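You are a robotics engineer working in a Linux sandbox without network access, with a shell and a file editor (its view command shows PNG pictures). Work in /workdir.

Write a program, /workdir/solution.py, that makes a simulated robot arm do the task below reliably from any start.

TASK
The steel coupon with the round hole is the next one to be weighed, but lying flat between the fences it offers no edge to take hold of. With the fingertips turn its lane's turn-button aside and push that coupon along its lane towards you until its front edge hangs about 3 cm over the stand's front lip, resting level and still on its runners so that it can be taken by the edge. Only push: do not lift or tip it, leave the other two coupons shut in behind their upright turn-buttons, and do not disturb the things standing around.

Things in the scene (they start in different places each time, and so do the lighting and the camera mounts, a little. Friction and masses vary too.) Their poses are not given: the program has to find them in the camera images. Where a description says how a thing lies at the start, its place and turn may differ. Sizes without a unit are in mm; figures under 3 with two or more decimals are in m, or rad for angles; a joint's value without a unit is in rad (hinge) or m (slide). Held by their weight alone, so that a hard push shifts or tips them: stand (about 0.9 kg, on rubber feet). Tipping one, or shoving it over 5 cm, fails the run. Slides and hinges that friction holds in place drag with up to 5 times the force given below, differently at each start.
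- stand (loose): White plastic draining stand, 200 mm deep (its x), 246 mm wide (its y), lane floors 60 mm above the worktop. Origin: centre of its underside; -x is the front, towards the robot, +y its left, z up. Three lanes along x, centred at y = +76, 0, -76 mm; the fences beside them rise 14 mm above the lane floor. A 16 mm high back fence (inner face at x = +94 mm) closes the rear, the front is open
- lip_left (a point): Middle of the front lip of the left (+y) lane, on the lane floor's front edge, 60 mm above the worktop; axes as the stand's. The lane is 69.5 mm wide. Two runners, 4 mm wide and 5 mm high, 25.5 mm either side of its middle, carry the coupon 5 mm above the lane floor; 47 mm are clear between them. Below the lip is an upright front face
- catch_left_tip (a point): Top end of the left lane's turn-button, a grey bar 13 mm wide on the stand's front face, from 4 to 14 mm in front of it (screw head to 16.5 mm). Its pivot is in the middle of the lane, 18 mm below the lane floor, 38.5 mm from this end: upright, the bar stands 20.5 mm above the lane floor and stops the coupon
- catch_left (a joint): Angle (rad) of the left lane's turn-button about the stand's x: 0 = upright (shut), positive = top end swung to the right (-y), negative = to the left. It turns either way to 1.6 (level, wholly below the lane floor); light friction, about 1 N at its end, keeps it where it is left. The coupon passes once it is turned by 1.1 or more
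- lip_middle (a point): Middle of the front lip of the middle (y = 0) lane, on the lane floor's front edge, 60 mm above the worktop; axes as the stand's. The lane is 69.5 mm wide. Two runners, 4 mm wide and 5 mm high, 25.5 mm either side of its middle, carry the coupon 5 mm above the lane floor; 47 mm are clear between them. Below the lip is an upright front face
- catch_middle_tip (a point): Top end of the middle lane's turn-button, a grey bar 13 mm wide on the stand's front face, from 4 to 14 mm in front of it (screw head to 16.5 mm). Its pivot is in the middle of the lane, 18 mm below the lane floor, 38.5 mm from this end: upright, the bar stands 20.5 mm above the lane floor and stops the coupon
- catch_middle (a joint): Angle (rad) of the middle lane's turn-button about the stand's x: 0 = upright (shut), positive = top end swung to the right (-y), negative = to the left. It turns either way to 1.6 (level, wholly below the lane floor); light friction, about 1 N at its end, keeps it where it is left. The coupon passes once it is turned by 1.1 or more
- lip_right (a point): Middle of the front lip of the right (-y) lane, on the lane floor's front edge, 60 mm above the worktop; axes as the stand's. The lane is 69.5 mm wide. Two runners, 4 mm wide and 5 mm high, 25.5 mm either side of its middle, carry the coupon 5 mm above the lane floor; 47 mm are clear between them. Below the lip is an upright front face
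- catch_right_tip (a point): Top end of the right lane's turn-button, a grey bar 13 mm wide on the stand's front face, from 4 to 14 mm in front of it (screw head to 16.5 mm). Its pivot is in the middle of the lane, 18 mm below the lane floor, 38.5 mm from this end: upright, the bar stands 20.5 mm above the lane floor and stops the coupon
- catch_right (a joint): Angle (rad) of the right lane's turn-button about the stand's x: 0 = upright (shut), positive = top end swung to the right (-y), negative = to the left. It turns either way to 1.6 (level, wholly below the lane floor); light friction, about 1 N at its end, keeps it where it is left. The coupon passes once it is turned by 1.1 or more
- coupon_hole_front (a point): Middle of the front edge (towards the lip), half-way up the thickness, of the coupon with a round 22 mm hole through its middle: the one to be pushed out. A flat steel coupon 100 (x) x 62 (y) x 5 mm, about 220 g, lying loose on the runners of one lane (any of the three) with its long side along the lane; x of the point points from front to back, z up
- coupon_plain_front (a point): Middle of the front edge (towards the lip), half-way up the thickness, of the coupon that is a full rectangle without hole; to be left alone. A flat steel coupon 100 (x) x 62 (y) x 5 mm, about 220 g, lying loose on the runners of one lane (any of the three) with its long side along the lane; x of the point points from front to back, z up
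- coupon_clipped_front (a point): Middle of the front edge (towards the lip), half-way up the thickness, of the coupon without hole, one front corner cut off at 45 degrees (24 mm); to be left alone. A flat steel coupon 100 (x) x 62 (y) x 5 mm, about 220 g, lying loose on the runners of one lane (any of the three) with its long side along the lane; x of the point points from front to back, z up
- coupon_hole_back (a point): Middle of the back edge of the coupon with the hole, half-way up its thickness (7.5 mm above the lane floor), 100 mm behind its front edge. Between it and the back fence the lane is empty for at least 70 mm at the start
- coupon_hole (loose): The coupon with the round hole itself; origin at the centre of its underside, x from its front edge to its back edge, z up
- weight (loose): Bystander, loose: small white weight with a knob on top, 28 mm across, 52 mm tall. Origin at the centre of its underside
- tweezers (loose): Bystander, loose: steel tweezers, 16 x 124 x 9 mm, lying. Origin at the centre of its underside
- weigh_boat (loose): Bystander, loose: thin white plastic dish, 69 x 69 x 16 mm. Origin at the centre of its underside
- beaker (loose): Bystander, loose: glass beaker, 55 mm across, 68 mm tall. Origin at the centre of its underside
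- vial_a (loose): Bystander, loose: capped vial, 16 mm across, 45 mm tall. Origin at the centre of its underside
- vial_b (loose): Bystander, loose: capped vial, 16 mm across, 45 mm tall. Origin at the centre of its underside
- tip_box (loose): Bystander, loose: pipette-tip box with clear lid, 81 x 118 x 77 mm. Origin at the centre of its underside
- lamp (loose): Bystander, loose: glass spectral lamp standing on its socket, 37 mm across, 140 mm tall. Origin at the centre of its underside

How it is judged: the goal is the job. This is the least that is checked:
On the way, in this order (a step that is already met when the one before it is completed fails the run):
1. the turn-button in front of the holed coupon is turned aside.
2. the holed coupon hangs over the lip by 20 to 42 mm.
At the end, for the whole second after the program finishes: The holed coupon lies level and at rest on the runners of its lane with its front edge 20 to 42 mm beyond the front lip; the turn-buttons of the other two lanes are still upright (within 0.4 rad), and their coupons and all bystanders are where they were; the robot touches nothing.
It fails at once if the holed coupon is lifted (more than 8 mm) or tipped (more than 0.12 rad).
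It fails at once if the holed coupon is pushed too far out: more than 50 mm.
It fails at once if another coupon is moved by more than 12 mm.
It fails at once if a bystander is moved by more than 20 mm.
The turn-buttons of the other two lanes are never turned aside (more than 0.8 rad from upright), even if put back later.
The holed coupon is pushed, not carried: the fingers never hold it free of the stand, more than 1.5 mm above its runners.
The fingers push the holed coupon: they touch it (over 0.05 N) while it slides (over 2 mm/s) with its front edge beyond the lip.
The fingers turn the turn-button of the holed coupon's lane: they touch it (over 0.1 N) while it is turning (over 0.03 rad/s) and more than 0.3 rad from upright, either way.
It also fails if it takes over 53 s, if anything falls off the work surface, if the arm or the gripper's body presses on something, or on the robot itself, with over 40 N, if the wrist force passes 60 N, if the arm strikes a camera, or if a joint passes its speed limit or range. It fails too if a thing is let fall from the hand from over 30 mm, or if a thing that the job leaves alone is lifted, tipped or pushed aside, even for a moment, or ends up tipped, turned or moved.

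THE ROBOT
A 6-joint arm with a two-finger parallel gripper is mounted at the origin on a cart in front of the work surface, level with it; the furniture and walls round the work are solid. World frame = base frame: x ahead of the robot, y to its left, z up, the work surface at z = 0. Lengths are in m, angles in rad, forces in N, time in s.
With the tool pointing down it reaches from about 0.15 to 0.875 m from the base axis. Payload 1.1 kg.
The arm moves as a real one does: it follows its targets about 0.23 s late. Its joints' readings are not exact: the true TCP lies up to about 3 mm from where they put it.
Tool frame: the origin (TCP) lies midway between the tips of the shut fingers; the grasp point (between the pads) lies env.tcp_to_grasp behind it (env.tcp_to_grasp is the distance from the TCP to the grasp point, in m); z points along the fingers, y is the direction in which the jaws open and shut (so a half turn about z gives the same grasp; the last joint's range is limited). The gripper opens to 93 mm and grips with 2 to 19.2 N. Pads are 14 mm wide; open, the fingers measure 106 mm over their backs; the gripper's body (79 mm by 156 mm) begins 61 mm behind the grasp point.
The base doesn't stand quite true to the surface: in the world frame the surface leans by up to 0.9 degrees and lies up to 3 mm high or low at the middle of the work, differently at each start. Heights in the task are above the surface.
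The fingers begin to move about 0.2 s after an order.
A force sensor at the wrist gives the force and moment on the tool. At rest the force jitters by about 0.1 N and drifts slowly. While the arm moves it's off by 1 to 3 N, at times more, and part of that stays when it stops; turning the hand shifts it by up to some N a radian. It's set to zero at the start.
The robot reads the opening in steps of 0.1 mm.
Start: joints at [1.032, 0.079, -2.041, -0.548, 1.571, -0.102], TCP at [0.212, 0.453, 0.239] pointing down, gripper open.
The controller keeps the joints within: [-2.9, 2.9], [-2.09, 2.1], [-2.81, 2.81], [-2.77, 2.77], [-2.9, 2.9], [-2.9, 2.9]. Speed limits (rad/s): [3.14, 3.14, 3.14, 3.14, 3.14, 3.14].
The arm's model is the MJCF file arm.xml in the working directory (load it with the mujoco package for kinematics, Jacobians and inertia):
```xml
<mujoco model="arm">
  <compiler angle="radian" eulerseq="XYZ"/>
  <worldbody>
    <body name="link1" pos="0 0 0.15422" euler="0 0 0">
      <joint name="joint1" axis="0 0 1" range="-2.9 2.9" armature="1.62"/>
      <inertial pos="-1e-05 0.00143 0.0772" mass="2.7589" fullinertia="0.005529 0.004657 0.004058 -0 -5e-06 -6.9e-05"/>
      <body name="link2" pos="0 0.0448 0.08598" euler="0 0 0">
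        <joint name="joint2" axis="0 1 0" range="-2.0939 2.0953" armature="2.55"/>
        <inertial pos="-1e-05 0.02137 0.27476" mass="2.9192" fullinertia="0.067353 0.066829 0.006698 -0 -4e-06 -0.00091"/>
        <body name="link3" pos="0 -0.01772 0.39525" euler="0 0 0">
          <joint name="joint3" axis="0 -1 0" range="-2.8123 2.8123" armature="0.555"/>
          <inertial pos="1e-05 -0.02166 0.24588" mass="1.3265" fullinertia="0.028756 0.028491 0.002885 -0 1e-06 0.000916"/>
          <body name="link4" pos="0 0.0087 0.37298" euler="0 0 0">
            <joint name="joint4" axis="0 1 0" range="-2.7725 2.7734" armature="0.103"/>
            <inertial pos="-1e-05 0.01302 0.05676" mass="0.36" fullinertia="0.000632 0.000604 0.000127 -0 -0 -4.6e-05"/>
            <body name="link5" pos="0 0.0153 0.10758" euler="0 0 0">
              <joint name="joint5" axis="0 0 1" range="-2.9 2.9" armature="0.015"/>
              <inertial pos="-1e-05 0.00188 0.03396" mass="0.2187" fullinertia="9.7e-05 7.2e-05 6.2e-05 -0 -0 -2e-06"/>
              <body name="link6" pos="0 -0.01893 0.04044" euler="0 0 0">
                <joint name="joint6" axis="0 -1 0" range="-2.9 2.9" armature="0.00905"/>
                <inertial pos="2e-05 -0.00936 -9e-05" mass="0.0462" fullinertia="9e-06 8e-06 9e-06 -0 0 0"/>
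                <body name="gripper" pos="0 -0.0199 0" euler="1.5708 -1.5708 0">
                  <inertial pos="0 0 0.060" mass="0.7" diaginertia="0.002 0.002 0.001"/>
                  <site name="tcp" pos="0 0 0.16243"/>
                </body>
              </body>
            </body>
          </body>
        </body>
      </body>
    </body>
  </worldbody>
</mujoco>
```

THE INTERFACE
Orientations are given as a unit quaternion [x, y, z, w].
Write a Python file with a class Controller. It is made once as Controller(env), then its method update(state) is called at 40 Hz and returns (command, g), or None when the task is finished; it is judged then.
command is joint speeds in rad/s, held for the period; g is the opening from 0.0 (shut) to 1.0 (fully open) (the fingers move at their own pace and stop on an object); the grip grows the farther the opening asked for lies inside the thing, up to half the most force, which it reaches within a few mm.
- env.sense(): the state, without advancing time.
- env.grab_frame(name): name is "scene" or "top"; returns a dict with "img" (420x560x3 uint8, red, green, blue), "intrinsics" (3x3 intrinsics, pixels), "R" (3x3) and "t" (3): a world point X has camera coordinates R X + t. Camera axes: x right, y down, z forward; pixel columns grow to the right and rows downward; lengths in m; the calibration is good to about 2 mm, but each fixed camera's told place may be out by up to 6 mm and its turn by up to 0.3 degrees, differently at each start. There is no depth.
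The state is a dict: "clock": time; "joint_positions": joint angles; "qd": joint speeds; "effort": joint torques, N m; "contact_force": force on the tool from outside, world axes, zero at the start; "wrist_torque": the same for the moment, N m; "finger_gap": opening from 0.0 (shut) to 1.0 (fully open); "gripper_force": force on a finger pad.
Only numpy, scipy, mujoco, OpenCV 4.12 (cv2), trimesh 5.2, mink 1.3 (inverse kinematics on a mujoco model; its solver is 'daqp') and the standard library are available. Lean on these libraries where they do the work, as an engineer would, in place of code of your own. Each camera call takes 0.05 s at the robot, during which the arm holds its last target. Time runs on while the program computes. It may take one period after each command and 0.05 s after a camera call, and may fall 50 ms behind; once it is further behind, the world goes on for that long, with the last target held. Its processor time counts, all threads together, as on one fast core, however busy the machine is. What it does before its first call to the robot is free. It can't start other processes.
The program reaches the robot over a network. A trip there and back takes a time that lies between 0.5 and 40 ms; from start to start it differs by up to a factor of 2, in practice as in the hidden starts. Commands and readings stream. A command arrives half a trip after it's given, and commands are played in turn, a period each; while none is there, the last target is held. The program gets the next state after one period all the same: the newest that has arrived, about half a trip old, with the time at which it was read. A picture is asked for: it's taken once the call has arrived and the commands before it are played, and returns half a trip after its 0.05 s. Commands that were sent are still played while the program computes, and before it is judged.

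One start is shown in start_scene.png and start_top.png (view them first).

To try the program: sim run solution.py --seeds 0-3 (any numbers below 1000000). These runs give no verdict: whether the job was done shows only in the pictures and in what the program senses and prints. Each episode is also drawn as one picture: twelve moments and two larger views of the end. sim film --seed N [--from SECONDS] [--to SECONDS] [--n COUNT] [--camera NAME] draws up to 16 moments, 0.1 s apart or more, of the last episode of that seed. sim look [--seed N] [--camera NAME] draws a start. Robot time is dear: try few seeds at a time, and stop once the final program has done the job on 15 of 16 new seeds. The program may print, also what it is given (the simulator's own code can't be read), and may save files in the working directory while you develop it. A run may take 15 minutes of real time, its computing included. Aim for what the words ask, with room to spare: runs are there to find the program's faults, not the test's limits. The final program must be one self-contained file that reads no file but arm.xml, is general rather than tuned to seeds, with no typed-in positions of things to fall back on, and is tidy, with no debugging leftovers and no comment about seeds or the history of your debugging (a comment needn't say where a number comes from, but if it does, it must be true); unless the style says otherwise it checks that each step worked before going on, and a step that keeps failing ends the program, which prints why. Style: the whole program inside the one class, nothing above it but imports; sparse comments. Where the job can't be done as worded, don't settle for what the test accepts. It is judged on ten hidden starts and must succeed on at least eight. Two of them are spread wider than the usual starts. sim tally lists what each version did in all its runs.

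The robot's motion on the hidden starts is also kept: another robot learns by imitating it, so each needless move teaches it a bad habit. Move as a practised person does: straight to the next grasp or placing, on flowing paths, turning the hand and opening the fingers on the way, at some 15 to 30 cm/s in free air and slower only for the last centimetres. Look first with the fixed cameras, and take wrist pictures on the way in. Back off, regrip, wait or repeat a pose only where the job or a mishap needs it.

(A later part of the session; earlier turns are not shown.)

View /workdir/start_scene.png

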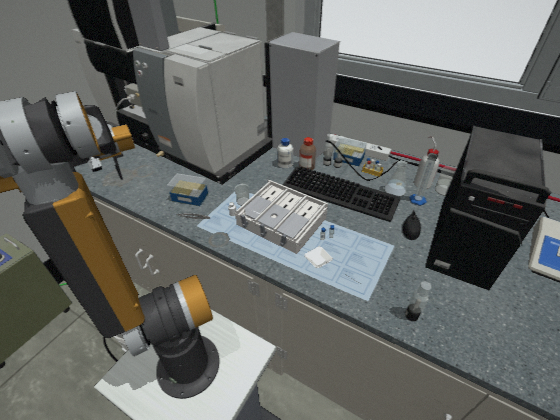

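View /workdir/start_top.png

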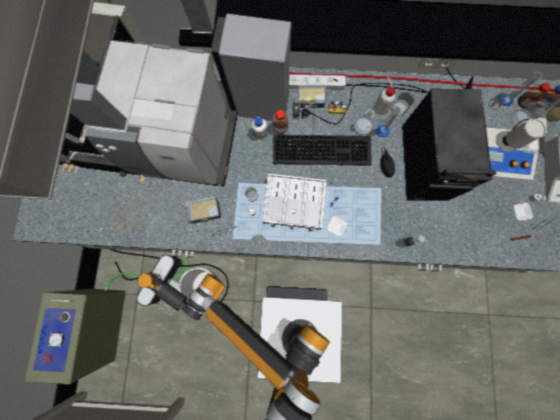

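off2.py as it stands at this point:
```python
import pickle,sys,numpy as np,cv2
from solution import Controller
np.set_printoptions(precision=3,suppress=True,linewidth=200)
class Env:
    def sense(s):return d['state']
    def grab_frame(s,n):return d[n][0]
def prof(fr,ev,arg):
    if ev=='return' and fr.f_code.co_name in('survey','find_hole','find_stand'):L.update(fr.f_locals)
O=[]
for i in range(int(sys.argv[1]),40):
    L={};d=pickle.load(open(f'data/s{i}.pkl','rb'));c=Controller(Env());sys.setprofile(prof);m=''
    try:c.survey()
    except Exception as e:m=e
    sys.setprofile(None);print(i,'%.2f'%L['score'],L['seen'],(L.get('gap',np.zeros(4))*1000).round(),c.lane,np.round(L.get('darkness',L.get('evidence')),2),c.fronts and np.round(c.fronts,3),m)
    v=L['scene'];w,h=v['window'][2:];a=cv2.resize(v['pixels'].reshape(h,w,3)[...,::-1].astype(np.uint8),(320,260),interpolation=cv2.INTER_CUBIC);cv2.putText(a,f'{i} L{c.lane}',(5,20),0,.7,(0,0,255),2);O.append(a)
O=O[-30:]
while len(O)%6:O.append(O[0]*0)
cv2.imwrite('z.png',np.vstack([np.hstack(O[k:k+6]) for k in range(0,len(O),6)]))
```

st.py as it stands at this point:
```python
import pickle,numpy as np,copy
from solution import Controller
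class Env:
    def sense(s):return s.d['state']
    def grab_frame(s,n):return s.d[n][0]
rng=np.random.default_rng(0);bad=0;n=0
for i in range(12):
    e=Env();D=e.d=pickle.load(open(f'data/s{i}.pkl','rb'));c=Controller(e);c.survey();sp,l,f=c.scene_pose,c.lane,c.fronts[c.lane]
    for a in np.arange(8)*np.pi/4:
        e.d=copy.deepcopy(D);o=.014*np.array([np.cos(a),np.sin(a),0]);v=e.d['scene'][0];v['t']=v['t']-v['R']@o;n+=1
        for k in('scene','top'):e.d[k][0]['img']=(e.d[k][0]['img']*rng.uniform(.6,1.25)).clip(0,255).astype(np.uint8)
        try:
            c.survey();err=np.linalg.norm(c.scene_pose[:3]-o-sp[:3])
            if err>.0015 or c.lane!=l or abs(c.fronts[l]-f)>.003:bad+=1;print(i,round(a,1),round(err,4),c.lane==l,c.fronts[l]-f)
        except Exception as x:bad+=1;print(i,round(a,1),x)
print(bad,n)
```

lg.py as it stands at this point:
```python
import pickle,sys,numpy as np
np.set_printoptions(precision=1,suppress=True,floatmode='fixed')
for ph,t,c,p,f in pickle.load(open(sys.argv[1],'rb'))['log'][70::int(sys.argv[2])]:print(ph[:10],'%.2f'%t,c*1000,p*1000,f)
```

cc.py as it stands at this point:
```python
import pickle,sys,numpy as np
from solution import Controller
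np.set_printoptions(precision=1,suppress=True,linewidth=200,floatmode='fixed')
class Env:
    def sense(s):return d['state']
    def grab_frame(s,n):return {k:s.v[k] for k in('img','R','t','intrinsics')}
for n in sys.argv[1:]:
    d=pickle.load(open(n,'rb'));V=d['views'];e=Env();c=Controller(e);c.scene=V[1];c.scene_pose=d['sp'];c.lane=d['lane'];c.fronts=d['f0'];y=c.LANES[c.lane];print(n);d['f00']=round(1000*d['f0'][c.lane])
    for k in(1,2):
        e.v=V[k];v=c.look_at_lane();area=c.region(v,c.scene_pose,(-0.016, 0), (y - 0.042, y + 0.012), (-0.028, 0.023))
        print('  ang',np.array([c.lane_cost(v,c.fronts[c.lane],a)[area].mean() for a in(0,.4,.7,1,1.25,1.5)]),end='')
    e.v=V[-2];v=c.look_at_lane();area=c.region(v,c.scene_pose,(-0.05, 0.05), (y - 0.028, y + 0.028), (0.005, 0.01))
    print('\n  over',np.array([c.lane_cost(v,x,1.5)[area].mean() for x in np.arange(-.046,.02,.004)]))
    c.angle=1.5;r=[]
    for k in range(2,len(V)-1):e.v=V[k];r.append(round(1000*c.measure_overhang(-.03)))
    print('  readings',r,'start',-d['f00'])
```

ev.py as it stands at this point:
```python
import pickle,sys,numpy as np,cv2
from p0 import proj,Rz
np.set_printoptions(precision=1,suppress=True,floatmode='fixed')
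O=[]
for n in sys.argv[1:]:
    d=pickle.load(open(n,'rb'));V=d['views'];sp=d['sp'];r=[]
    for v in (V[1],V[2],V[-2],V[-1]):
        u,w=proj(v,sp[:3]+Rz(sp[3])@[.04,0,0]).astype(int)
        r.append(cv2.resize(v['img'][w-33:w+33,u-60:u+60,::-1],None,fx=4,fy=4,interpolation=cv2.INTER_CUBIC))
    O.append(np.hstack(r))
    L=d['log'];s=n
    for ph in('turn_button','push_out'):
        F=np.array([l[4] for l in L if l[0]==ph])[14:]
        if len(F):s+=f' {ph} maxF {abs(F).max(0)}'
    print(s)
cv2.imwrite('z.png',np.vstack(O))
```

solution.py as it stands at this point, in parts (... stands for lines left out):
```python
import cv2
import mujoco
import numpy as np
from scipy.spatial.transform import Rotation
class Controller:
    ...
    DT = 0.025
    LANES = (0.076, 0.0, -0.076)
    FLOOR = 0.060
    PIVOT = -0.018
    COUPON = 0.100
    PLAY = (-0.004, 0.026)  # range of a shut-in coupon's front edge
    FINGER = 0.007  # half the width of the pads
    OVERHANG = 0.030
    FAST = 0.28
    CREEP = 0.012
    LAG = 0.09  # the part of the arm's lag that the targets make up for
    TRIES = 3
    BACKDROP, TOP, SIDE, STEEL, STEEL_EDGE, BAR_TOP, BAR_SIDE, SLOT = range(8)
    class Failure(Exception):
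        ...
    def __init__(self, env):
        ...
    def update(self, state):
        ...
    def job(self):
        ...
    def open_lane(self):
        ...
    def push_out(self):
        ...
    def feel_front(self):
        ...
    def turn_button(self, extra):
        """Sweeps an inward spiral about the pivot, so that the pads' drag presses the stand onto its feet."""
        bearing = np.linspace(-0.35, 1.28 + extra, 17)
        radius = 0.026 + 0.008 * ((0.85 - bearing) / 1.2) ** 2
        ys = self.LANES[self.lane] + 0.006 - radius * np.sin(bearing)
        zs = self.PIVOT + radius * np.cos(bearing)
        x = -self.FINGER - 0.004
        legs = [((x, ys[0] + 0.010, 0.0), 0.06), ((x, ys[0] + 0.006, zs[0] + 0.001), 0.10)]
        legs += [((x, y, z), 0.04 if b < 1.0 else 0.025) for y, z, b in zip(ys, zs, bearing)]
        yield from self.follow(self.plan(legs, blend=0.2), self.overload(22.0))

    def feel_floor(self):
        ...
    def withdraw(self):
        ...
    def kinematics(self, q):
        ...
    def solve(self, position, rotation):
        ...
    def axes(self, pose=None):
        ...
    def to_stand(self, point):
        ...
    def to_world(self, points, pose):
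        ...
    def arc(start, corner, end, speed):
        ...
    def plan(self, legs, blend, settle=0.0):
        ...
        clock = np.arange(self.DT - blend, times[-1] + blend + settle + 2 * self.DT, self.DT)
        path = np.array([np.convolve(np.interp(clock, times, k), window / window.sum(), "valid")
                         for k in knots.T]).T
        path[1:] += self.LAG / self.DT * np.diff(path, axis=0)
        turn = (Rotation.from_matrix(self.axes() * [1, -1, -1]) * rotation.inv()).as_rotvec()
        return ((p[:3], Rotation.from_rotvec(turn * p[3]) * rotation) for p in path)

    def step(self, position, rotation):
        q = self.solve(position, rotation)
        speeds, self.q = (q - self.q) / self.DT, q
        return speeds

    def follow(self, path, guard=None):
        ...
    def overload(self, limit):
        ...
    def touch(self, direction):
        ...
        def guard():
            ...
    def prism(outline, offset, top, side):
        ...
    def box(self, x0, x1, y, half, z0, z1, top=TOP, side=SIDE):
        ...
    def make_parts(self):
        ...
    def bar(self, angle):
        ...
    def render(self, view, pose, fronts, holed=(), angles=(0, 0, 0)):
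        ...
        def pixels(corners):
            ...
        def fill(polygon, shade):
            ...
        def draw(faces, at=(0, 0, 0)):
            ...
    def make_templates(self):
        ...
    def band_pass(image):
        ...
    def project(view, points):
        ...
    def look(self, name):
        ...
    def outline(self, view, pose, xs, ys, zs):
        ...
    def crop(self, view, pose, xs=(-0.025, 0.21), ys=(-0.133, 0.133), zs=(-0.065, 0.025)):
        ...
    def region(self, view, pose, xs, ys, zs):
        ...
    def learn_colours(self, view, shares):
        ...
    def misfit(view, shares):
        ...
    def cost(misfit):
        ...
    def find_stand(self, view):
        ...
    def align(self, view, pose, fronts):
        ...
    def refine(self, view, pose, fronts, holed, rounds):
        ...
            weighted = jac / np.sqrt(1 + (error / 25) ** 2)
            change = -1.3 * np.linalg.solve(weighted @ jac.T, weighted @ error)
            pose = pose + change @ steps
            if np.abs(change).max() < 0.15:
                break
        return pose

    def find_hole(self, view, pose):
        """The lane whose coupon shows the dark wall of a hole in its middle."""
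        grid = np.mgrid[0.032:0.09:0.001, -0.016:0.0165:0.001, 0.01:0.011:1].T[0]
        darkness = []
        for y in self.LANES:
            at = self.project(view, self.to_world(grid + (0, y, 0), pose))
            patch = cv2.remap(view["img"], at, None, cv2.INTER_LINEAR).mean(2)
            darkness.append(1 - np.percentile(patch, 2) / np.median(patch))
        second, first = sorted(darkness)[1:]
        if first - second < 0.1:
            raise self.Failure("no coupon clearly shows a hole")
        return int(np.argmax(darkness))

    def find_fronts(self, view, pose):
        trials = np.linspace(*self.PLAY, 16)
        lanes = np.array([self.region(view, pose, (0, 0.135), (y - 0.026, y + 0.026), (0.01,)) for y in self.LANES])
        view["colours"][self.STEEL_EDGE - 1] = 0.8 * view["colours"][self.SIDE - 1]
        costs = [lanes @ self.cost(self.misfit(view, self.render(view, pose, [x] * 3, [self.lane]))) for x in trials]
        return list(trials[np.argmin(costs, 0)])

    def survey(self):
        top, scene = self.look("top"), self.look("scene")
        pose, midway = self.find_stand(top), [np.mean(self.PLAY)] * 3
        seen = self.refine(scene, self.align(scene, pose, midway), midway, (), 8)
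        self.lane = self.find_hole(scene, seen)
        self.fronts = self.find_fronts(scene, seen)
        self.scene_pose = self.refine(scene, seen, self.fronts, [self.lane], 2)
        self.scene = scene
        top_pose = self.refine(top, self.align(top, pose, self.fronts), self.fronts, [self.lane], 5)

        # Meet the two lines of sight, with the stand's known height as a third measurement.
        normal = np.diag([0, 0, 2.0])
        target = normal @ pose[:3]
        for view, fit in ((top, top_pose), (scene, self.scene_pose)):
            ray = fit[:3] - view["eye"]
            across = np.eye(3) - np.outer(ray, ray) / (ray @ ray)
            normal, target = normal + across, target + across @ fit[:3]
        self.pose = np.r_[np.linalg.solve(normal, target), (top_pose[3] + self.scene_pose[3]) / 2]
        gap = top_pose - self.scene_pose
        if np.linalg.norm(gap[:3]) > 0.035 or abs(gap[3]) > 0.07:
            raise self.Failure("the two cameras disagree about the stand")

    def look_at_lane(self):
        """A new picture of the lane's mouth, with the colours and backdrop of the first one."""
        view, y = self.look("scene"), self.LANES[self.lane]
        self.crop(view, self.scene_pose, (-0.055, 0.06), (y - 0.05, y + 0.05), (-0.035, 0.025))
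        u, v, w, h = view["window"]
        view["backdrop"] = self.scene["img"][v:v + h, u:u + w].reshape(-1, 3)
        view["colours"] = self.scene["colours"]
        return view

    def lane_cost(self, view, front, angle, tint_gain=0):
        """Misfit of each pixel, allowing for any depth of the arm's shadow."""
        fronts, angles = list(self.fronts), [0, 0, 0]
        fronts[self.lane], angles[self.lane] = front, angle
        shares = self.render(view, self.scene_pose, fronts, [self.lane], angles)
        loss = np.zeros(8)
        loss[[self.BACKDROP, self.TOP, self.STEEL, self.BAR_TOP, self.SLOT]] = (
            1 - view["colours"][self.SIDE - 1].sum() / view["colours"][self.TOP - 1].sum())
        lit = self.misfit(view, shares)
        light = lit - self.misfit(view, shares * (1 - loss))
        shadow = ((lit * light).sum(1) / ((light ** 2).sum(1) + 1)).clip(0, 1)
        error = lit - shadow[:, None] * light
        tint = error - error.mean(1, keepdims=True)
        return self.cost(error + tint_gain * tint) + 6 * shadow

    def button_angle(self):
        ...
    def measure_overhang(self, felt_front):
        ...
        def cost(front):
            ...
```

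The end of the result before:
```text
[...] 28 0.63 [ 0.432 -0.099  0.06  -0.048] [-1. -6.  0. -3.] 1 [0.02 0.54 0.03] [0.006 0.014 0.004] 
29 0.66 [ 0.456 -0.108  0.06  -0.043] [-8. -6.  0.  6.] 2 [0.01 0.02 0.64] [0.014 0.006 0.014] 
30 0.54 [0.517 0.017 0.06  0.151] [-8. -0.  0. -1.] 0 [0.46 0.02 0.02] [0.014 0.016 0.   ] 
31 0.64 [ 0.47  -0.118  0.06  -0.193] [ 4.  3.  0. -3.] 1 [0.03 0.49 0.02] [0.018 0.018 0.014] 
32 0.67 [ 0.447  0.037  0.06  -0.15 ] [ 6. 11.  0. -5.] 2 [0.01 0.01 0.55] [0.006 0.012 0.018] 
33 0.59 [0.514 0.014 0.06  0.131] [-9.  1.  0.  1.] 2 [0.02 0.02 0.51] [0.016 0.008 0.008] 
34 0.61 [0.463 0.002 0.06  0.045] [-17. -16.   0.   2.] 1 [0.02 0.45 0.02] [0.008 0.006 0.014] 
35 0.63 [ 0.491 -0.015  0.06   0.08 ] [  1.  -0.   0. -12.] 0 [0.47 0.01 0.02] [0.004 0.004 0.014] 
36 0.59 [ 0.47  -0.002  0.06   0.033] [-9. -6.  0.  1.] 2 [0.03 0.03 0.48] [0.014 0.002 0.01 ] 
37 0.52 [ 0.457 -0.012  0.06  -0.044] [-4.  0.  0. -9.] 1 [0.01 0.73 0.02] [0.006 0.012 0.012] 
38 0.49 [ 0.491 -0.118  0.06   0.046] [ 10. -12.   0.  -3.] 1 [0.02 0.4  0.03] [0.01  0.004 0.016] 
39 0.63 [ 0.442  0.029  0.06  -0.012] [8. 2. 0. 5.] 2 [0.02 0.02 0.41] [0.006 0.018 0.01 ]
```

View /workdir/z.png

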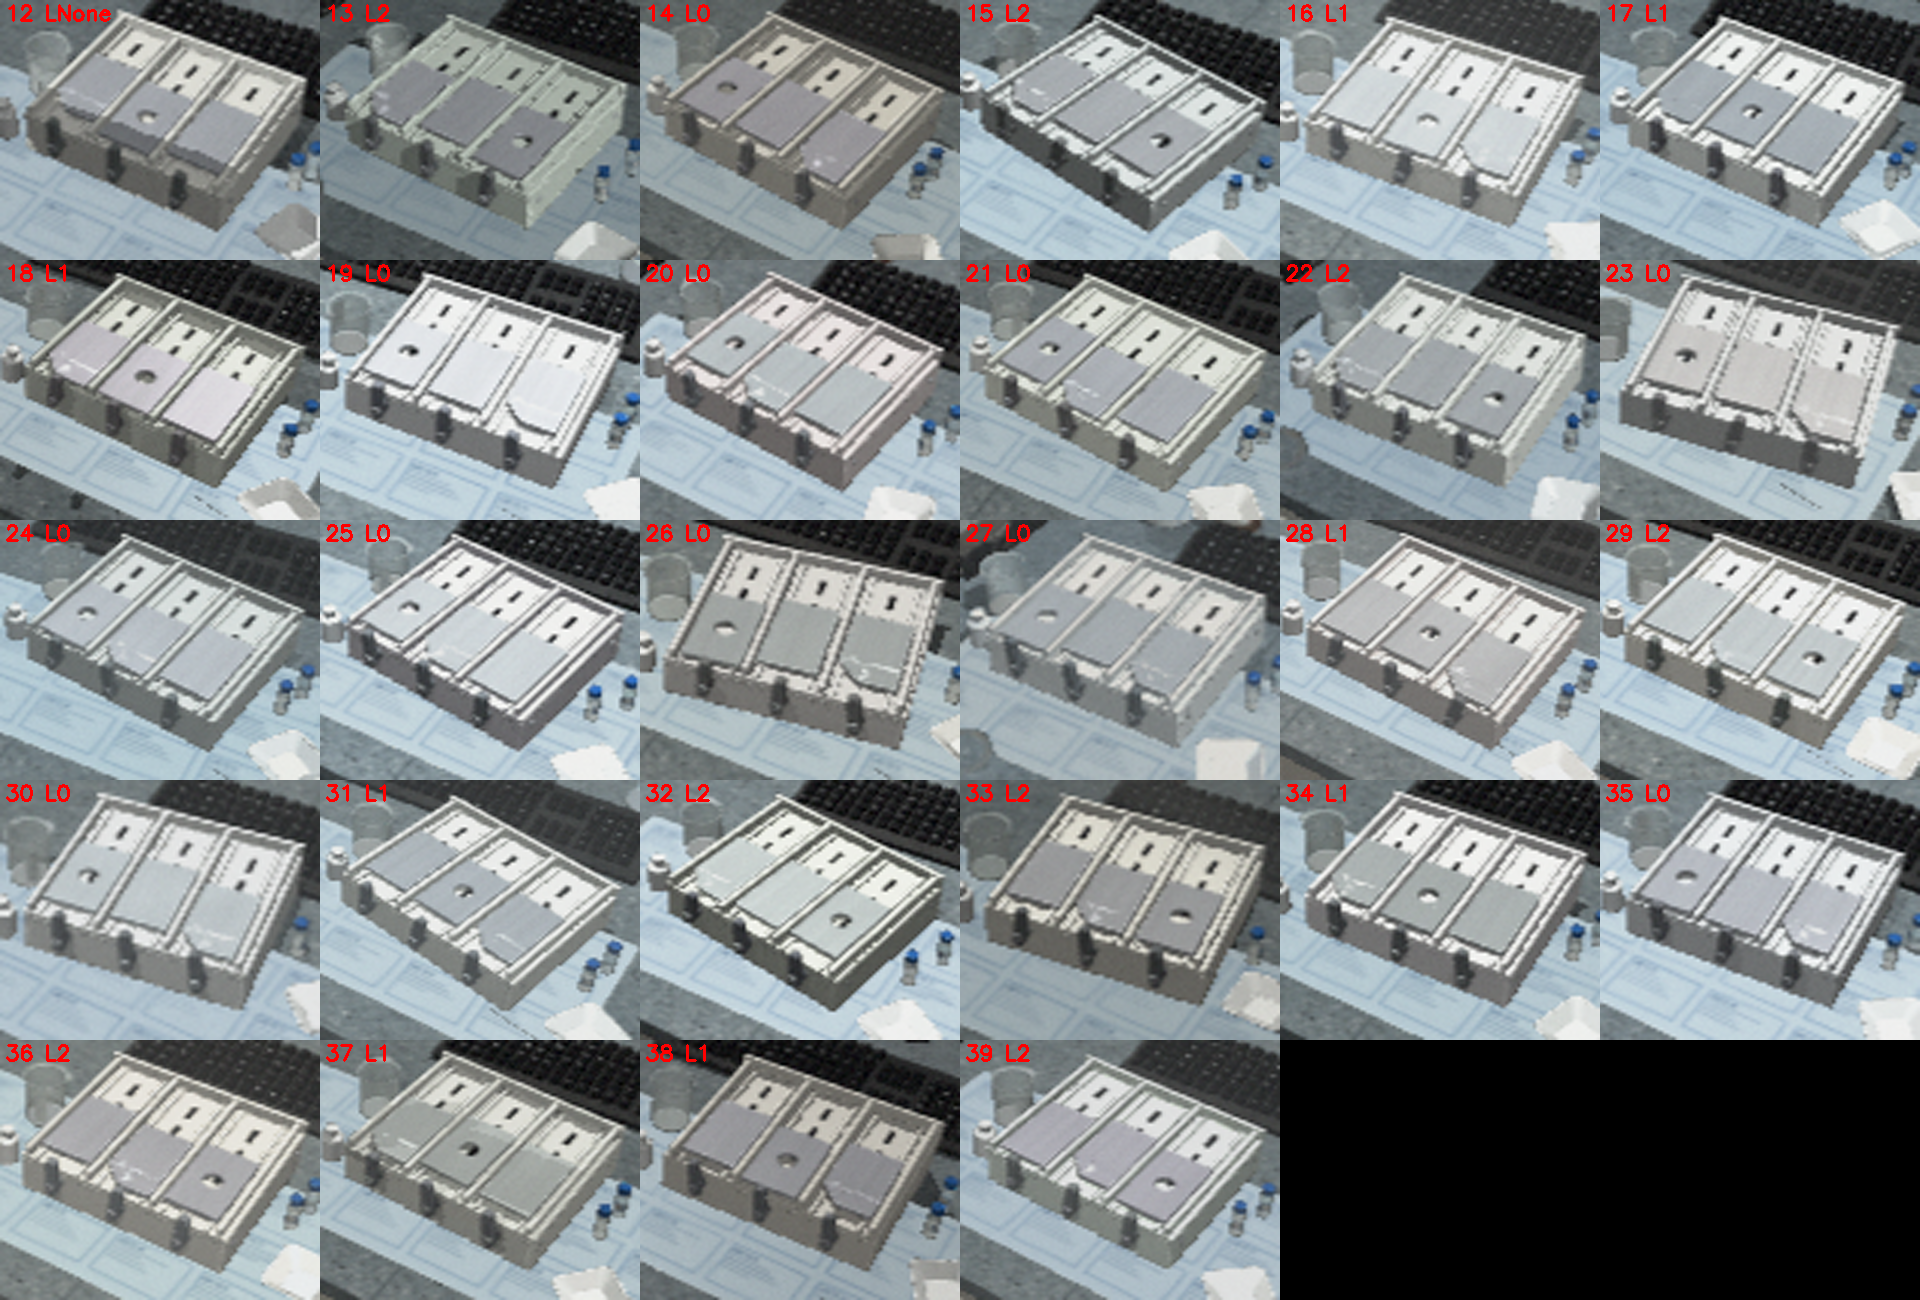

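```bash
cd /workdir; python - <<'E'
s=open('solution.py').read()
def r(a,b):
    global s
    assert a in s,a
    s=s.replace(a,b)
a=s.index('    def find_hole');b=s.index('    def find_fronts')
s=s[:a]+'''    def find_hole(self, sightings):
        """The lane whose coupon shows a small dark spot in its middle; glints and broad shadows do not count."""
        grid = np.mgrid[0.028:0.094:0.001, -0.02:0.0205:0.001, 0.01:0.011:1].T[0]
        darkness = np.zeros(3)
        for view, pose in sightings:
            for lane, y in enumerate(self.LANES):
                at = self.project(view, self.to_world(grid + (0, y, 0), pose))
                patch = cv2.remap(view["img"], at, None, cv2.INTER_LINEAR).mean(2)
                patch = np.pad(cv2.morphologyEx(patch, cv2.MORPH_OPEN, np.ones((11, 11))), 25, "edge")
                filled = cv2.morphologyEx(patch, cv2.MORPH_CLOSE, np.ones((25, 25)))
                darkness[lane] += np.percentile((1 - patch / (filled + 1e-3))[33:-33, 33:-33], 95)
        second, first = sorted(darkness)[1:]
        if first - second < 0.08:
            raise self.Failure("no coupon clearly shows a hole")
        return int(darkness.argmax())

'''+s[b:]
a=s.index('        seen = self.refine');b=s.index('\n        # Meet the two')
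s=s[:a]+'''        top_pose, seen = (self.refine(view, self.align(view, pose, midway), midway, (), 6) for view in (top, scene))
        self.lane = self.find_hole([(top, top_pose), (scene, seen)])
        self.fronts = self.find_fronts(scene, seen)
        self.scene, self.scene_pose = scene, self.refine(scene, seen, self.fronts, [self.lane], 2)
        top_pose = self.refine(top, top_pose, self.fronts, [self.lane], 2)
'''+s[b:]
r("self.follow(self.plan(legs, blend=0.2), self.overload(22.0))","self.follow(self.giving(self.plan(legs, blend=0.2)), self.overload(32.0))")
r('''    def step(self''','''    def giving(self, path):
        """Lets a path ride up a little while the fingers press down hard."""
        lift = 0.0
        for position, rotation in path:
            lift += 0.35 * (0.0003 * max(self.state["contact_force"][2] - 9.0, 0.0) - lift)
            yield position + (0, 0, lift), rotation

    def step(self''')
open('solution.py','w').write(s)
E
python off2.py 0; sed -i 's/range(12)/[1,5,12,13,14,27,38]/' st.py; python st.py; rm data/r_*; cat solution.py tail.txt > dbg.py; sim run dbg.py --seeds 101,106 | grep -v drawn;  python lg.py data/r_449*.pkl 3 | grep turn_ | cut -c11- | tail -18; python cc.py data/r_*; python ev.py data/r_*
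```

View /workdir/z.png

```text
0 0.59 [ 0.448  0.035  0.06  -0.204] [ 2.  0.  0. -1.] 0 [0.57 0.01 0.02] [0.016 0.012 0.002] 
1 0.57 [0.439 0.006 0.06  0.149] [-6.  7.  0.  2.] 2 [0.05 0.02 0.69] [0.01  0.016 0.014] 
2 0.50 [ 0.459  0.06   0.06  -0.125] [ 9. -3.  0.  1.] 0 [0.59 0.01 0.01] [0.01  0.016 0.   ] 
3 0.57 [ 0.493 -0.127  0.06   0.071] [ 4. -4.  0. -9.] 0 [0.51 0.01 0.02] [0.004 0.    0.01 ] 
4 0.62 [ 0.48   0.062  0.06  -0.06 ] [ -3.  -1.   0. -14.] 0 [0.74 0.01 0.02] [0.02  0.02  0.004] 
5 0.62 [0.447 0.048 0.06  0.029] [ -1.   1.   0. -11.] 2 [0.02 0.02 0.8 ] [0.012 0.014 0.018] 
6 0.67 [ 0.484 -0.045  0.06  -0.048] [-5. -8.  0.  2.] 1 [0.02 0.7  0.02] [0.022 0.014 0.002] 
7 0.63 [ 0.478  0.062  0.06  -0.143] [6. 1. 0. 3.] 0 [0.77 0.02 0.01] [0.02  0.004 0.012] 
8 0.63 [ 0.473  0.121  0.06  -0.125] [-7. -2.  0. -4.] 2 [0.01 0.01 0.67] [0.016 0.014 0.016] 
9 0.62 [0.437 0.004 0.06  0.11 ] [ 7. -3.  0. -0.] 0 [0.76 0.01 0.01] [0.014 0.002 0.002] 
10 0.55 [ 0.505 -0.055  0.06   0.121] [-5. -2.  0. -3.] 2 [0.   0.03 0.56] [0.008 0.02  0.02 ] 
11 0.59 [ 0.451 -0.086  0.06  -0.183] [  2.   4.   0. -11.] 2 [0.01 0.02 0.92] [0.004 0.018 0.014] 
12 0.46 [ 0.512  0.024  0.06  -0.011] [-8. -5.  0. -9.] 1 [0.01 0.39 0.01] [0.014 0.004 0.016] 
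13 0.45 [ 0.452  0.056  0.06  -0.078] [-6. -4.  0.  3.] 2 [0.03 0.02 0.54] [0.004 0.016 0.008] 
14 0.50 [ 0.452  0.009  0.06  -0.059] [-3. -5.  0. -6.] 0 [0.54 0.02 0.02] [0.004 0.01  0.002] 
15 0.60 [ 0.512  0.025  0.06  -0.163] [-5. -1.  0.  0.] 2 [0.04 0.01 0.84] [0.012 0.018 0.02 ] 
16 0.61 [ 0.448 -0.038  0.06   0.059] [10. -0.  0. -3.] 1 [0.   0.47 0.01] [0.012 0.004 0.012] 
17 0.60 [ 0.47  -0.014  0.06  -0.048] [  4.   0.   0. -11.] 1 [0.01 0.61 0.01] [0.014 0.018 0.018] 
18 0.52 [ 0.46  -0.123  0.06  -0.059] [3. 7. 0. 9.] 1 [0.01 0.73 0.01] [0.004 0.006 0.01 ] 
19 0.55 [ 0.48  -0.136  0.06   0.004] [ 2.  8.  0. -6.] 0 [0.79 0.01 0.01] [0.012 0.014 0.018] 
20 0.60 [ 0.483  0.068  0.06  -0.068] [ 4. -5.  0.  2.] 0 [0.77 0.02 0.02] [0.018 0.004 0.016] 
21 0.60 [ 0.48  -0.059  0.06  -0.115] [-14.   6.   0.  -1.] 0 [0.52 0.02 0.01] [0.01  0.    0.014] 
22 0.55 [0.44  0.068 0.06  0.06 ] [-8. -2.  0. -1.] 2 [0.02 0.04 0.61] [0.004 0.016 0.01 ] 
23 0.47 [ 0.448 -0.17   0.06   0.191] [  5.   1.   0. -10.] 0 [0.87 0.01 0.02] [0.016 0.016 0.004] 
24 0.61 [ 0.471 -0.087  0.06  -0.146] [ 6.  4.  0. -4.] 0 [0.55 0.01 0.01] [0.004 0.004 0.016] 
25 0.67 [ 0.45   0.008  0.06  -0.119] [ 6. 11.  0. -6.] 0 [0.55 0.02 0.01] [0.008 0.006 0.01 ] 
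26 0.59 [ 0.451 -0.124  0.06   0.177] [0. 9. 0. 1.] 0 [0.5  0.03 0.03] [0.004 0.016 0.02 ] 
27 0.62 [ 0.478  0.109  0.06  -0.021] [3. 6. 0. 8.] 0 [0.42 0.   0.01] [0.004 0.016 0.01 ] 
28 0.63 [ 0.432 -0.099  0.06  -0.048] [-1. -6.  0. -3.] 1 [0.01 0.71 0.01] [0.006 0.014 0.004] 
29 0.66 [ 0.456 -0.108  0.06  -0.043] [-8. -6.  0.  6.] 2 [0.01 0.02 0.74] [0.014 0.006 0.014] 
30 0.54 [0.517 0.017 0.06  0.151] [-8. -0.  0. -1.] 0 [0.64 0.01 0.03] [0.014 0.016 0.   ] 
31 0.64 [ 0.47  -0.118  0.06  -0.193] [ 4.  3.  0. -3.] 1 [0.04 0.64 0.01] [0.018 0.018 0.014] 
32 0.67 [ 0.447  0.037  0.06  -0.15 ] [ 6. 10.  0. -5.] 2 [0.01 0.02 0.76] [0.006 0.012 0.018] 
33 0.59 [0.514 0.014 0.06  0.131] [-9.  1.  0.  1.] 2 [0.01 0.01 0.51] [0.016 0.008 0.008] 
34 0.61 [0.463 0.002 0.06  0.045] [-17. -16.   0.   3.] 1 [0.01 0.47 0.02] [0.008 0.006 0.014] 
35 0.63 [ 0.491 -0.015  0.06   0.08 ] [  1.  -0.   0. -12.] 0 [0.62 0.01 0.01] [0.004 0.004 0.014] 
36 0.59 [ 0.47  -0.002  0.06   0.033] [-9. -6.  0. -1.] 2 [0.03 0.01 0.51] [0.014 0.002 0.01 ] 
37 0.52 [ 0.457 -0.012  0.06  -0.044] [-4.  0.  0. -8.] 1 [0.02 1.01 0.01] [0.006 0.012 0.012] 
38 0.49 [ 0.491 -0.118  0.06   0.046] [ 10. -12.   0.  -3.] 1 [0.01 0.51 0.05] [0.01  0.004 0.016] 
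39 0.63 [ 0.442  0.029  0.06  -0.012] [8. 2. 0. 3.] 2 [0.01 0.03 0.5 ] [0.006 0.018 0.01 ] 
0 56
seed 101: ran (12.25 s, 0.19 s of it while the program computed)
  peaks (forces smoothed over 0.04 s; joint_speed as a share of its limit): {'wrist_N': 21.72, 'joint_speed': 0.2}
  printed:
    pose [ 0.449  0.004  0.06  -0.174] lane 0 [0.018 0.    0.012]
    feel_front 3.94 [ -4.  107.3  -4.6]
    feel_floor 8.42 [137.4  75.9   0.4]
    angle 1.3
    Done: the coupon hangs 31 mm over the lip
    data/r_449_4.pkl
seed 106: ran (11.99 s, 0.19 s of it while the program computed)
  peaks (forces smoothed over 0.04 s; joint_speed as a share of its limit): {'wrist_N': 12.29, 'joint_speed': 0.2}
  printed:
    pose [ 0.507  0.021  0.061 -0.016] lane 1 [0.014 0.004 0.014]
    feel_front 4.04 [-5.8 31.  -4.6]
    feel_floor 8.42 [123.3  -0.    0.4]
    angle 1.55
    Done: the coupon hangs 39 mm over the lip
    data/r_507_21.pkl
2 run
 4.59 [-8.0  7.5 12.6] [-6.9 17.3 14.4] [0.4 0.6 0.2]
 4.67 [-8.0  4.6 11.7] [-7.3 14.2 13.7] [0.7 0.4 0.4]
 4.74 [-8.0  1.8 10.6] [-7.3 12.0 13.5] [0.4 3.7 1.0]
 4.82 [-8.0 -0.9  9.3] [-7.1  9.8 13.3] [-0.2  5.0  2.3]
 4.89 [-8.0 -3.5  7.8] [-6.8  7.1 13.0] [-0.8  5.0  4.7]
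 4.97 [-8.0 -6.0  6.2] [-6.6  4.0 12.7] [-2.1  4.1  6.1]
 5.04 [-8.0 -8.4  4.8] [-6.3  1.1 12.1] [-5.9  2.4 12.6]
 5.12 [ -8.0 -10.7   4.4] [-6.1 -1.8 11.2] [-9.8  0.5 19.3]
 5.19 [ -8.0 -12.8   3.0] [-5.9 -5.1 10.2] [-9.9 -1.5 19.6]
 5.27 [ -8.0 -14.8   0.7] [-5.9 -8.3  9.0] [-8.8 -3.0 18.0]
 5.34 [ -8.0 -16.5  -1.9] [ -6.0 -11.3   7.5] [-8.0 -3.8 16.8]
 5.42 [ -8.0 -17.5  -3.8] [ -5.9 -14.1   5.7] [-6.8 -5.7 15.6]
 5.49 [ -8.0 -18.3  -5.7] [ -5.7 -16.5   3.7] [-5.1 -6.0 12.6]
 5.57 [ -8.0 -19.2  -8.1] [ -5.6 -17.8   1.6] [2.5 0.5 4.0]
 5.64 [ -8.0 -20.0 -10.2] [ -5.2 -17.7  -0.3] [ 0.4 -0.5  6.4]
 5.72 [ -8.0 -20.3 -11.0] [ -5.1 -19.2  -2.5] [-0.6 -1.0  7.8]
 5.79 [ -8.0 -20.0 -10.4] [ -5.1 -20.6  -4.6] [-0.4 -3.0  7.5]
 5.87 [ -8.0 -19.9 -10.2] [ -5.1 -21.5  -6.2] [ 0.3 -3.3  7.0]
data/r_449_4.pkl
  ang [36.8 38.9 38.4 38.2 37.5 37.0]  ang [37.2 34.7 35.1 32.9 29.8 29.8]
  over [29.8 26.8 25.3 23.8 23.3 29.5 33.7 36.5 41.1 45.2 48.8 52.6 49.3 47.4 48.3 48.5 47.9]
  readings [-18, 31] start -18
data/r_507_21.pkl
  ang [24.5 31.0 32.1 32.1 31.2 30.7]  ang [78.8 74.2 72.9 70.6 66.0 62.9]
  over [37.3 37.9 38.0 41.0 47.1 51.3 55.7 59.7 62.7 64.9 67.4 67.5 64.5 64.0 63.1 63.4 62.4]
  readings [53, 39] start -4
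data/r_449_4.pkl turn_button maxF [10.1  7.3 19.6] push_out maxF [1.7 1.0 1.5]
data/r_507_21.pkl turn_button maxF [ 4.9  2.9 11.1] push_out maxF [1.8 0.9 1.3]
```

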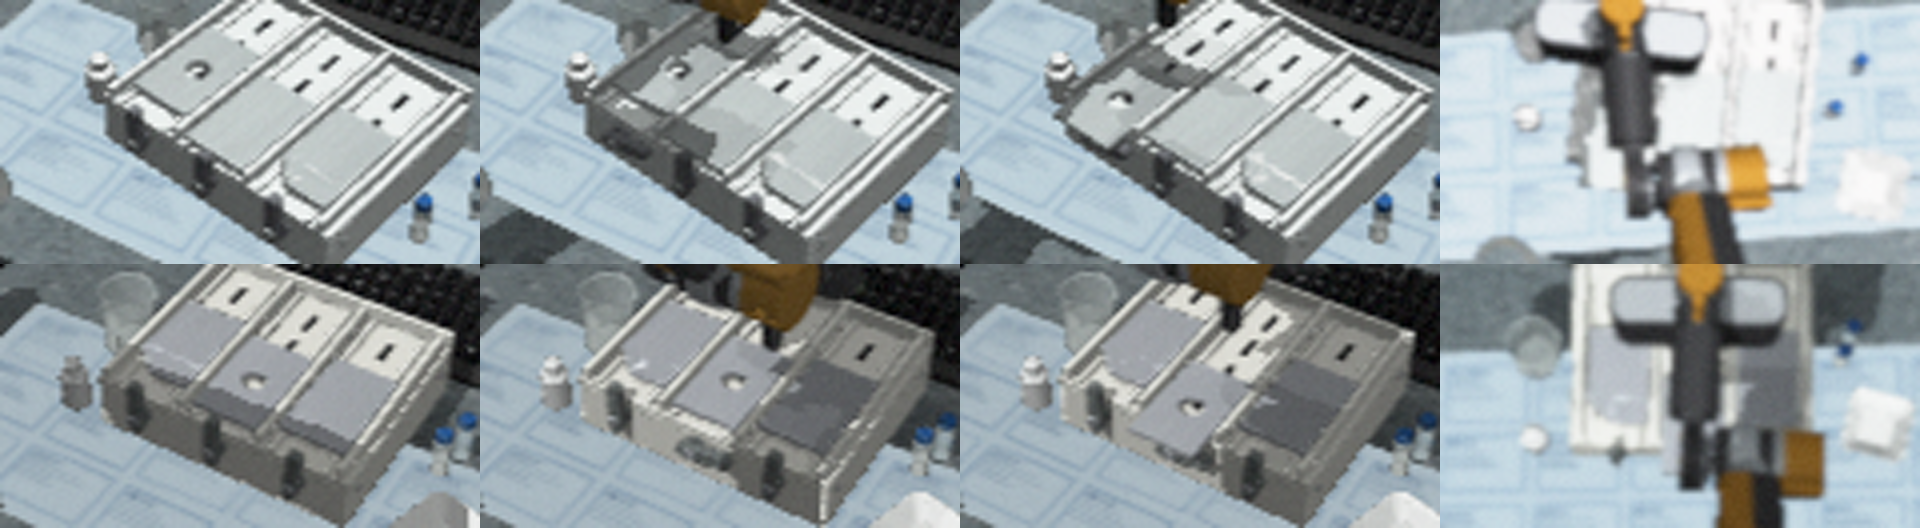

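```bash
cd /workdir; python - <<'E'
s=open('solution.py').read()
def r(a,b):
    global s
    assert a in s,a
    s=s.replace(a,b)
r("(-0.035, 0.025))","(-0.06, 0.025))")
r('''        view["colours"] = self.scene["colours"]
''','''        colours = view["colours"] = self.scene["colours"].copy()

        # The arm's shadow may have come onto the front face or left it.
        face = self.region(view, self.scene_pose, (0,), (y - 0.03, y + 0.03), (-0.05, -0.04))
        dim, bright = sorted([np.median(view["pixels"][face].sum(1)), colours[self.SIDE - 1].sum()])
        upright = np.array([self.SIDE, self.STEEL_EDGE, self.BAR_SIDE])
        colours[upright - 1] *= bright / colours[self.SIDE - 1].sum()
        view["shaded"] = np.full(8, min(dim / colours[self.TOP - 1].sum(), 0.6))
        view["shaded"][upright] = dim / bright
''')
a=s.index("        loss = np.zeros(8)");b=s.index("        lit = self.misfit")
s=s[:a]+s[b:]
r("shares * (1 - loss)",'shares * view["shaded"]')
open('solution.py','w').write(s)
E
python cc.py old*/r_* data/r_* | grep -v over | paste - - - | sed 's/.pkl//'
```

```text
old/r_435_9	  ang [20.9 25.9 26.1 26.9 27.0 26.4]  ang [35.2 32.9 28.5 26.8 23.6 21.3]	  readings [-15, 29] start -14
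old/r_446_48	  ang [31.2 32.7 33.3 35.6 35.8 35.4]  ang [30.8 28.2 27.2 25.3 22.4 21.9]	  readings [-18, 32] start -18
old/r_450_35	  ang [24.9 28.0 27.0 28.3 28.3 28.1]  ang [33.8 29.7 26.2 26.7 24.8 22.9]	  readings [-16, 30] start -16
old/r_465_59	  ang [26.5 29.1 29.4 32.7 33.5 33.4]  ang [37.3 28.1 24.4 28.7 30.2 30.6]	  readings [-11, -11, 30] start -10
old/r_478_61	  ang [26.2 29.1 28.8 31.1 31.2 31.1]  ang [44.6 38.1 31.5 31.0 26.6 22.9]	  readings [-19, 30] start -20
old/r_479_-49	  ang [24.1 26.7 27.7 29.5 29.8 29.4]  ang [30.8 29.8 30.6 30.7 26.7 23.0]	  readings [-14, 31, 34] start -14
old/r_483_63	  ang [25.3 30.4 29.6 30.5 30.2 30.3]  ang [43.6 35.9 29.7 27.4 23.9 22.5]	  readings [-21, 29] start -20
old/r_495_-129	  ang [25.5 29.3 28.1 28.6 28.4 28.4]  ang [30.2 28.4 27.2 25.0 22.6 21.9]	  readings [-3, 33] start -4
old2/r_465_59	  ang [26.5 29.1 29.4 32.7 33.5 33.4]  ang [42.3 36.2 31.5 30.4 25.7 27.7]	  readings [-12, 30] start -10
old2/r_478_61	  ang [26.2 29.1 28.8 31.1 31.2 31.1]  ang [44.9 38.6 31.9 31.1 26.0 23.5]	  readings [-19, 31] start -20
old2/r_479_-49	  ang [24.1 26.7 27.7 29.5 29.8 29.4]  ang [29.3 29.1 30.1 29.8 25.5 22.9]	  readings [-14, 31] start -14
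old2/r_495_-129	  ang [25.5 29.3 28.1 28.6 28.4 28.4]  ang [23.2 22.2 23.5 24.7 24.9 24.8]	  readings [0, -4, 33] start -4
old3/r_442_4	  ang [25.5 29.4 29.3 29.6 29.8 29.6]  ang [31.2 29.3 29.9 30.0 26.4 22.9]	  readings [-16, 30] start -14
old3/r_452_-84	  ang [24.2 25.8 28.1 30.2 30.4 30.1]  ang [39.2 35.7 33.3 31.8 27.0 26.7]	  readings [-13, 32] start -12
old3/r_467_120	  ang [27.1 28.5 27.8 29.4 29.8 29.3]  ang [33.3 29.1 26.9 25.1 21.8 21.4]	  readings [-17, 31] start -18
old3/r_483_63	  ang [25.3 30.4 29.6 30.5 30.2 30.3]  ang [42.8 35.3 29.0 27.2 23.7 22.4]	  readings [-21, 29] start -20
old3/r_495_-129	  ang [25.5 29.3 28.1 28.6 28.4 28.4]  ang [29.3 28.0 26.7 24.5 22.5 22.7]	  readings [-4, 33] start -4
old3/r_501_-56	  ang [24.3 26.5 28.3 29.4 29.2 29.1]  ang [28.2 28.4 29.1 29.0 25.6 22.9]	  readings [-20, 31] start -20
data/r_449_4	  ang [31.8 33.1 31.8 32.3 32.1 31.8]  ang [29.6 26.8 26.6 25.5 23.2 23.3]	  readings [-18, 31] start -18
data/r_507_21	  ang [21.9 27.1 27.7 28.0 27.3 26.9]  ang [51.7 47.4 48.0 45.0 38.5 33.8]	  readings [-6, 35] start -4
```

```bash
cd /workdir; sim run solution.py --seeds 200-207 | grep -v -e printed -e drawn | sed 's/peaks.*limit)://' | paste - - -; sim run solution.py --seeds 208-215 | grep -v -e printed -e drawn| sed 's/peaks.*limit)://' | paste - - -; sim tally | tail -1; ls pics | grep _2[01][0-9]
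```

```text
seed 200: ran (11.77 s, 0.19 s of it while the program computed)	   {'wrist_N': 11.23, 'joint_speed': 0.2}	    Done: the coupon hangs 33 mm over the lip
seed 201: ran (12.35 s, 0.2 s of it while the program computed)	   {'wrist_N': 17.17, 'joint_speed': 0.22}	    Done: the coupon hangs 30 mm over the lip
seed 202: ran (12.41 s, 0.2 s of it while the program computed)	   {'wrist_N': 12.0, 'joint_speed': 0.21}	    Done: the coupon hangs 29 mm over the lip
seed 203: ran (11.72 s, 0.22 s of it while the program computed)	   {'wrist_N': 12.91, 'joint_speed': 0.24}	    Done: the coupon hangs 31 mm over the lip
seed 204: ran (11.1 s, 0.22 s of it while the program computed)	   {'wrist_N': 13.35, 'joint_speed': 0.2}	    Done: the coupon hangs 28 mm over the lip
seed 205: ran (11.87 s, 0.27 s of it while the program computed)	   {'wrist_N': 13.75, 'joint_speed': 0.21}	    Done: the coupon hangs 29 mm over the lip
seed 206: ran (12.42 s, 0.27 s of it while the program computed)	   {'wrist_N': 18.68, 'joint_speed': 0.22}	    Done: the coupon hangs 30 mm over the lip
seed 207: ran (11.78 s, 0.18 s of it while the program computed)	   {'wrist_N': 25.01, 'joint_speed': 0.22}	    Done: the coupon hangs 33 mm over the lip
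8 run		
seed 208: ran (12.27 s, 0.22 s of it while the program computed)	   {'wrist_N': 11.19, 'joint_speed': 0.23}	    Done: the coupon hangs 30 mm over the lip
seed 209: ran (12.25 s, 0.2 s of it while the program computed)	   {'wrist_N': 12.53, 'joint_speed': 0.21}	    Done: the coupon hangs 30 mm over the lip
seed 210: ran (12.96 s, 0.21 s of it while the program computed)	   {'wrist_N': 11.48, 'joint_speed': 0.26}	    Done: the coupon hangs 33 mm over the lip
seed 211: ran (12.22 s, 0.22 s of it while the program computed)	   {'wrist_N': 11.96, 'joint_speed': 0.2}	    Done: the coupon hangs 29 mm over the lip
seed 212: ran (11.83 s, 0.16 s of it while the program computed)	   {'wrist_N': 14.27, 'joint_speed': 0.25}	    Done: the coupon hangs 32 mm over the lip
seed 213: ran (11.84 s, 0.17 s of it while the program computed)	   {'wrist_N': 14.18, 'joint_speed': 0.22}	    Done: the coupon hangs 32 mm over the lip
seed 214: ran (11.64 s, 0.19 s of it while the program computed)	   {'wrist_N': 12.06, 'joint_speed': 0.2}	    Done: the coupon hangs 29 mm over the lip
seed 215: ran (12.47 s, 0.17 s of it while the program computed)	   {'wrist_N': 11.34, 'joint_speed': 0.24}	    Done: the coupon hangs 30 mm over the lip
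8 run		
version 12, solution.py as it stands: 16 runs, on seeds 200-215; peak wrist force 25 N, highest fall 0 mm, largest shift of a thing to be left alone 0 mm
film_80_200.png
film_80_201.png
film_80_202.png
film_80_203.png
film_80_204.png
film_80_205.png
film_80_206.png
film_80_207.png
film_88_208.png
film_88_209.png
film_88_210.png
film_88_211.png
film_88_212.png
film_88_213.png
film_88_214.png
film_88_215.png
```

```bash
cd /workdir; python - <<'E'
import cv2,glob,numpy as np
O=[]
for s in range(200,216):
    a=cv2.imread(glob.glob(f'pics/film_*_{s}.png')[0])[855:965,830:1005];a=cv2.resize(a,(490,308),interpolation=cv2.INTER_CUBIC);cv2.putText(a,str(s),(5,22),0,.7,(0,0,255),2);O.append(a)
cv2.imwrite('z.png',np.vstack([np.hstack(O[k:k+4]) for k in range(0,16,4)]))
E
grep -n -i -e seed -e pickle -e 'open(' -e print solution.py; wc -l solution.py
```

View /workdir/z.png

```text
50:            print("Stopped:", why)
93:                print(f"Done: the coupon hangs {overhang * 1000:.0f} mm over the lip")
533 solution.py
```

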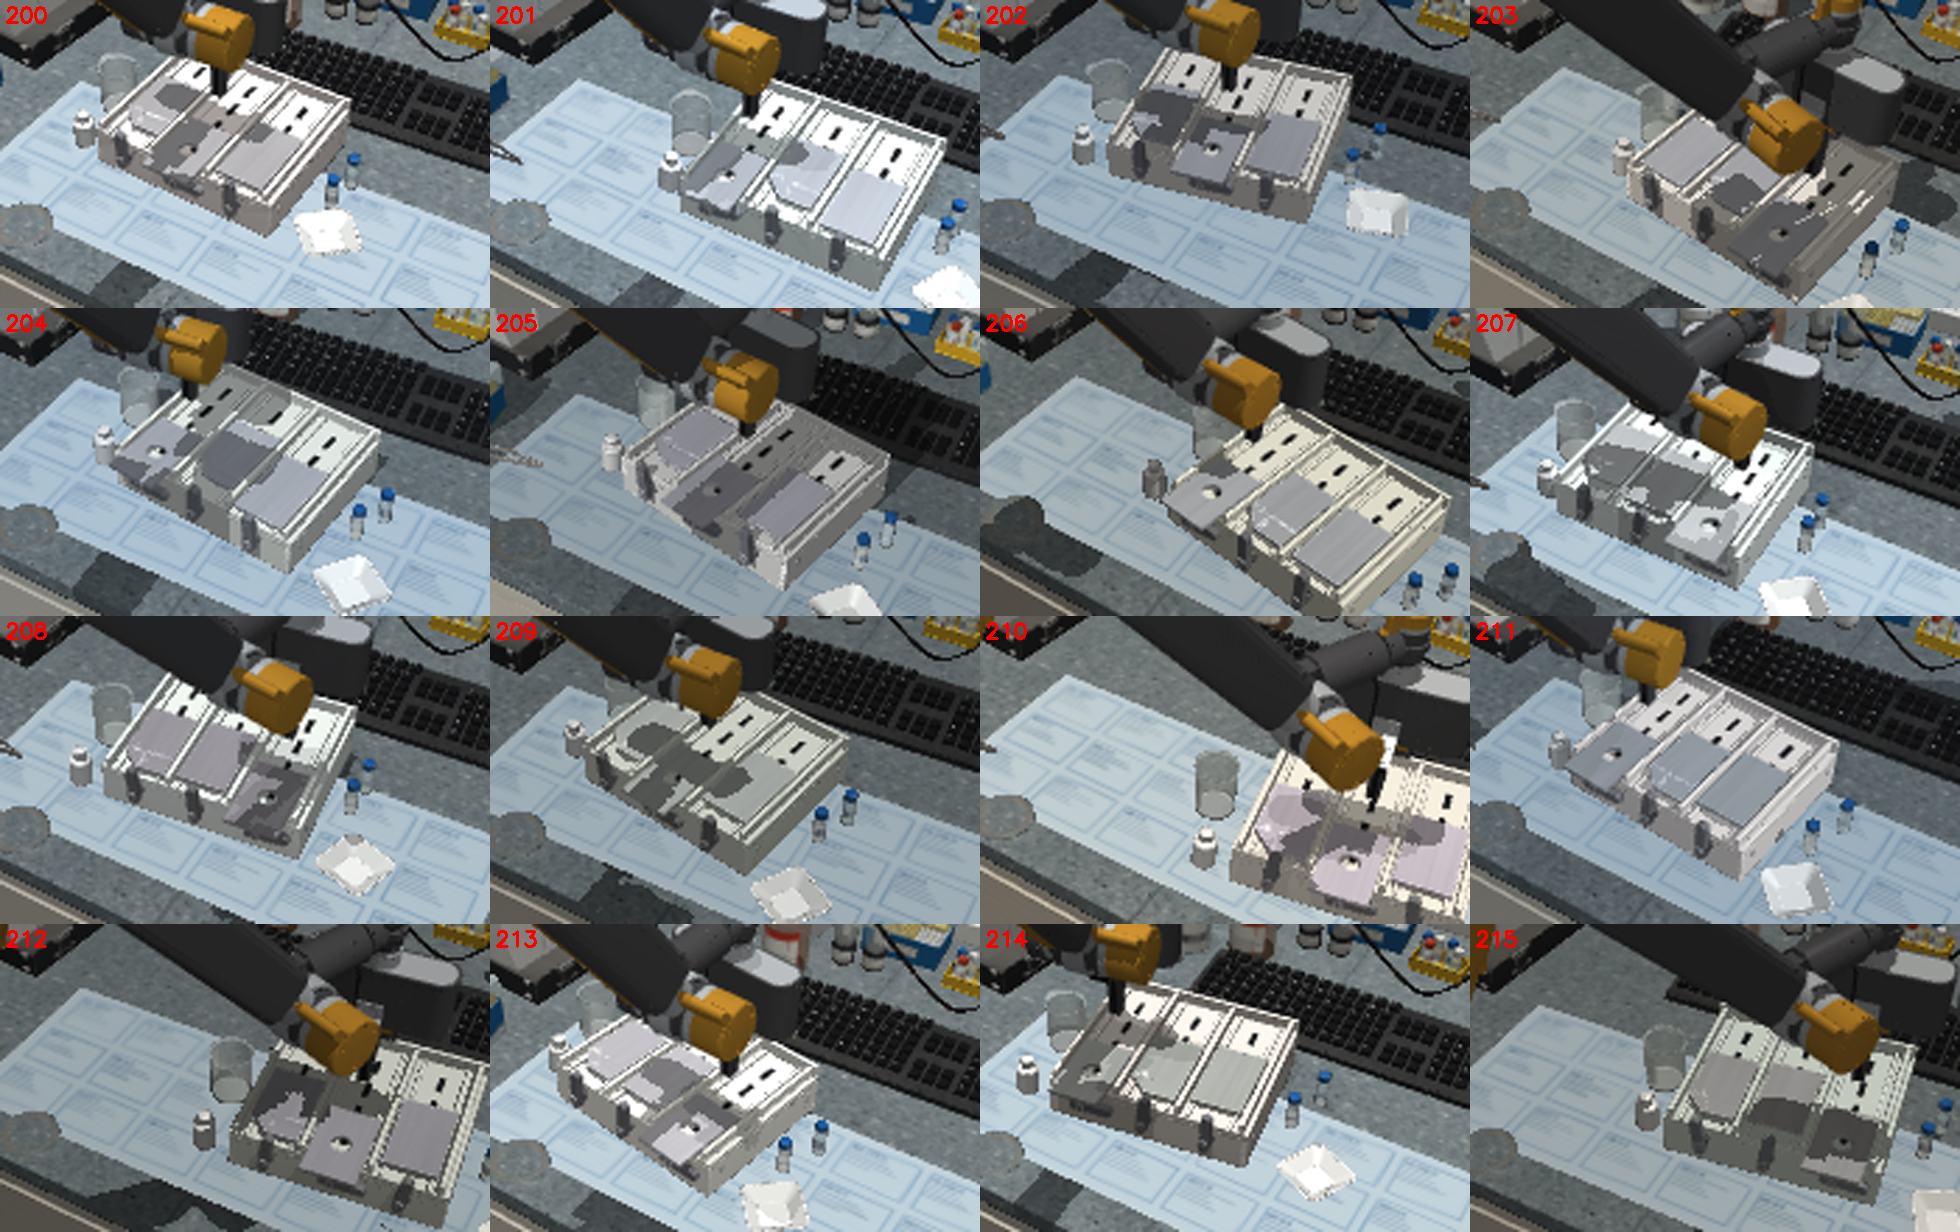

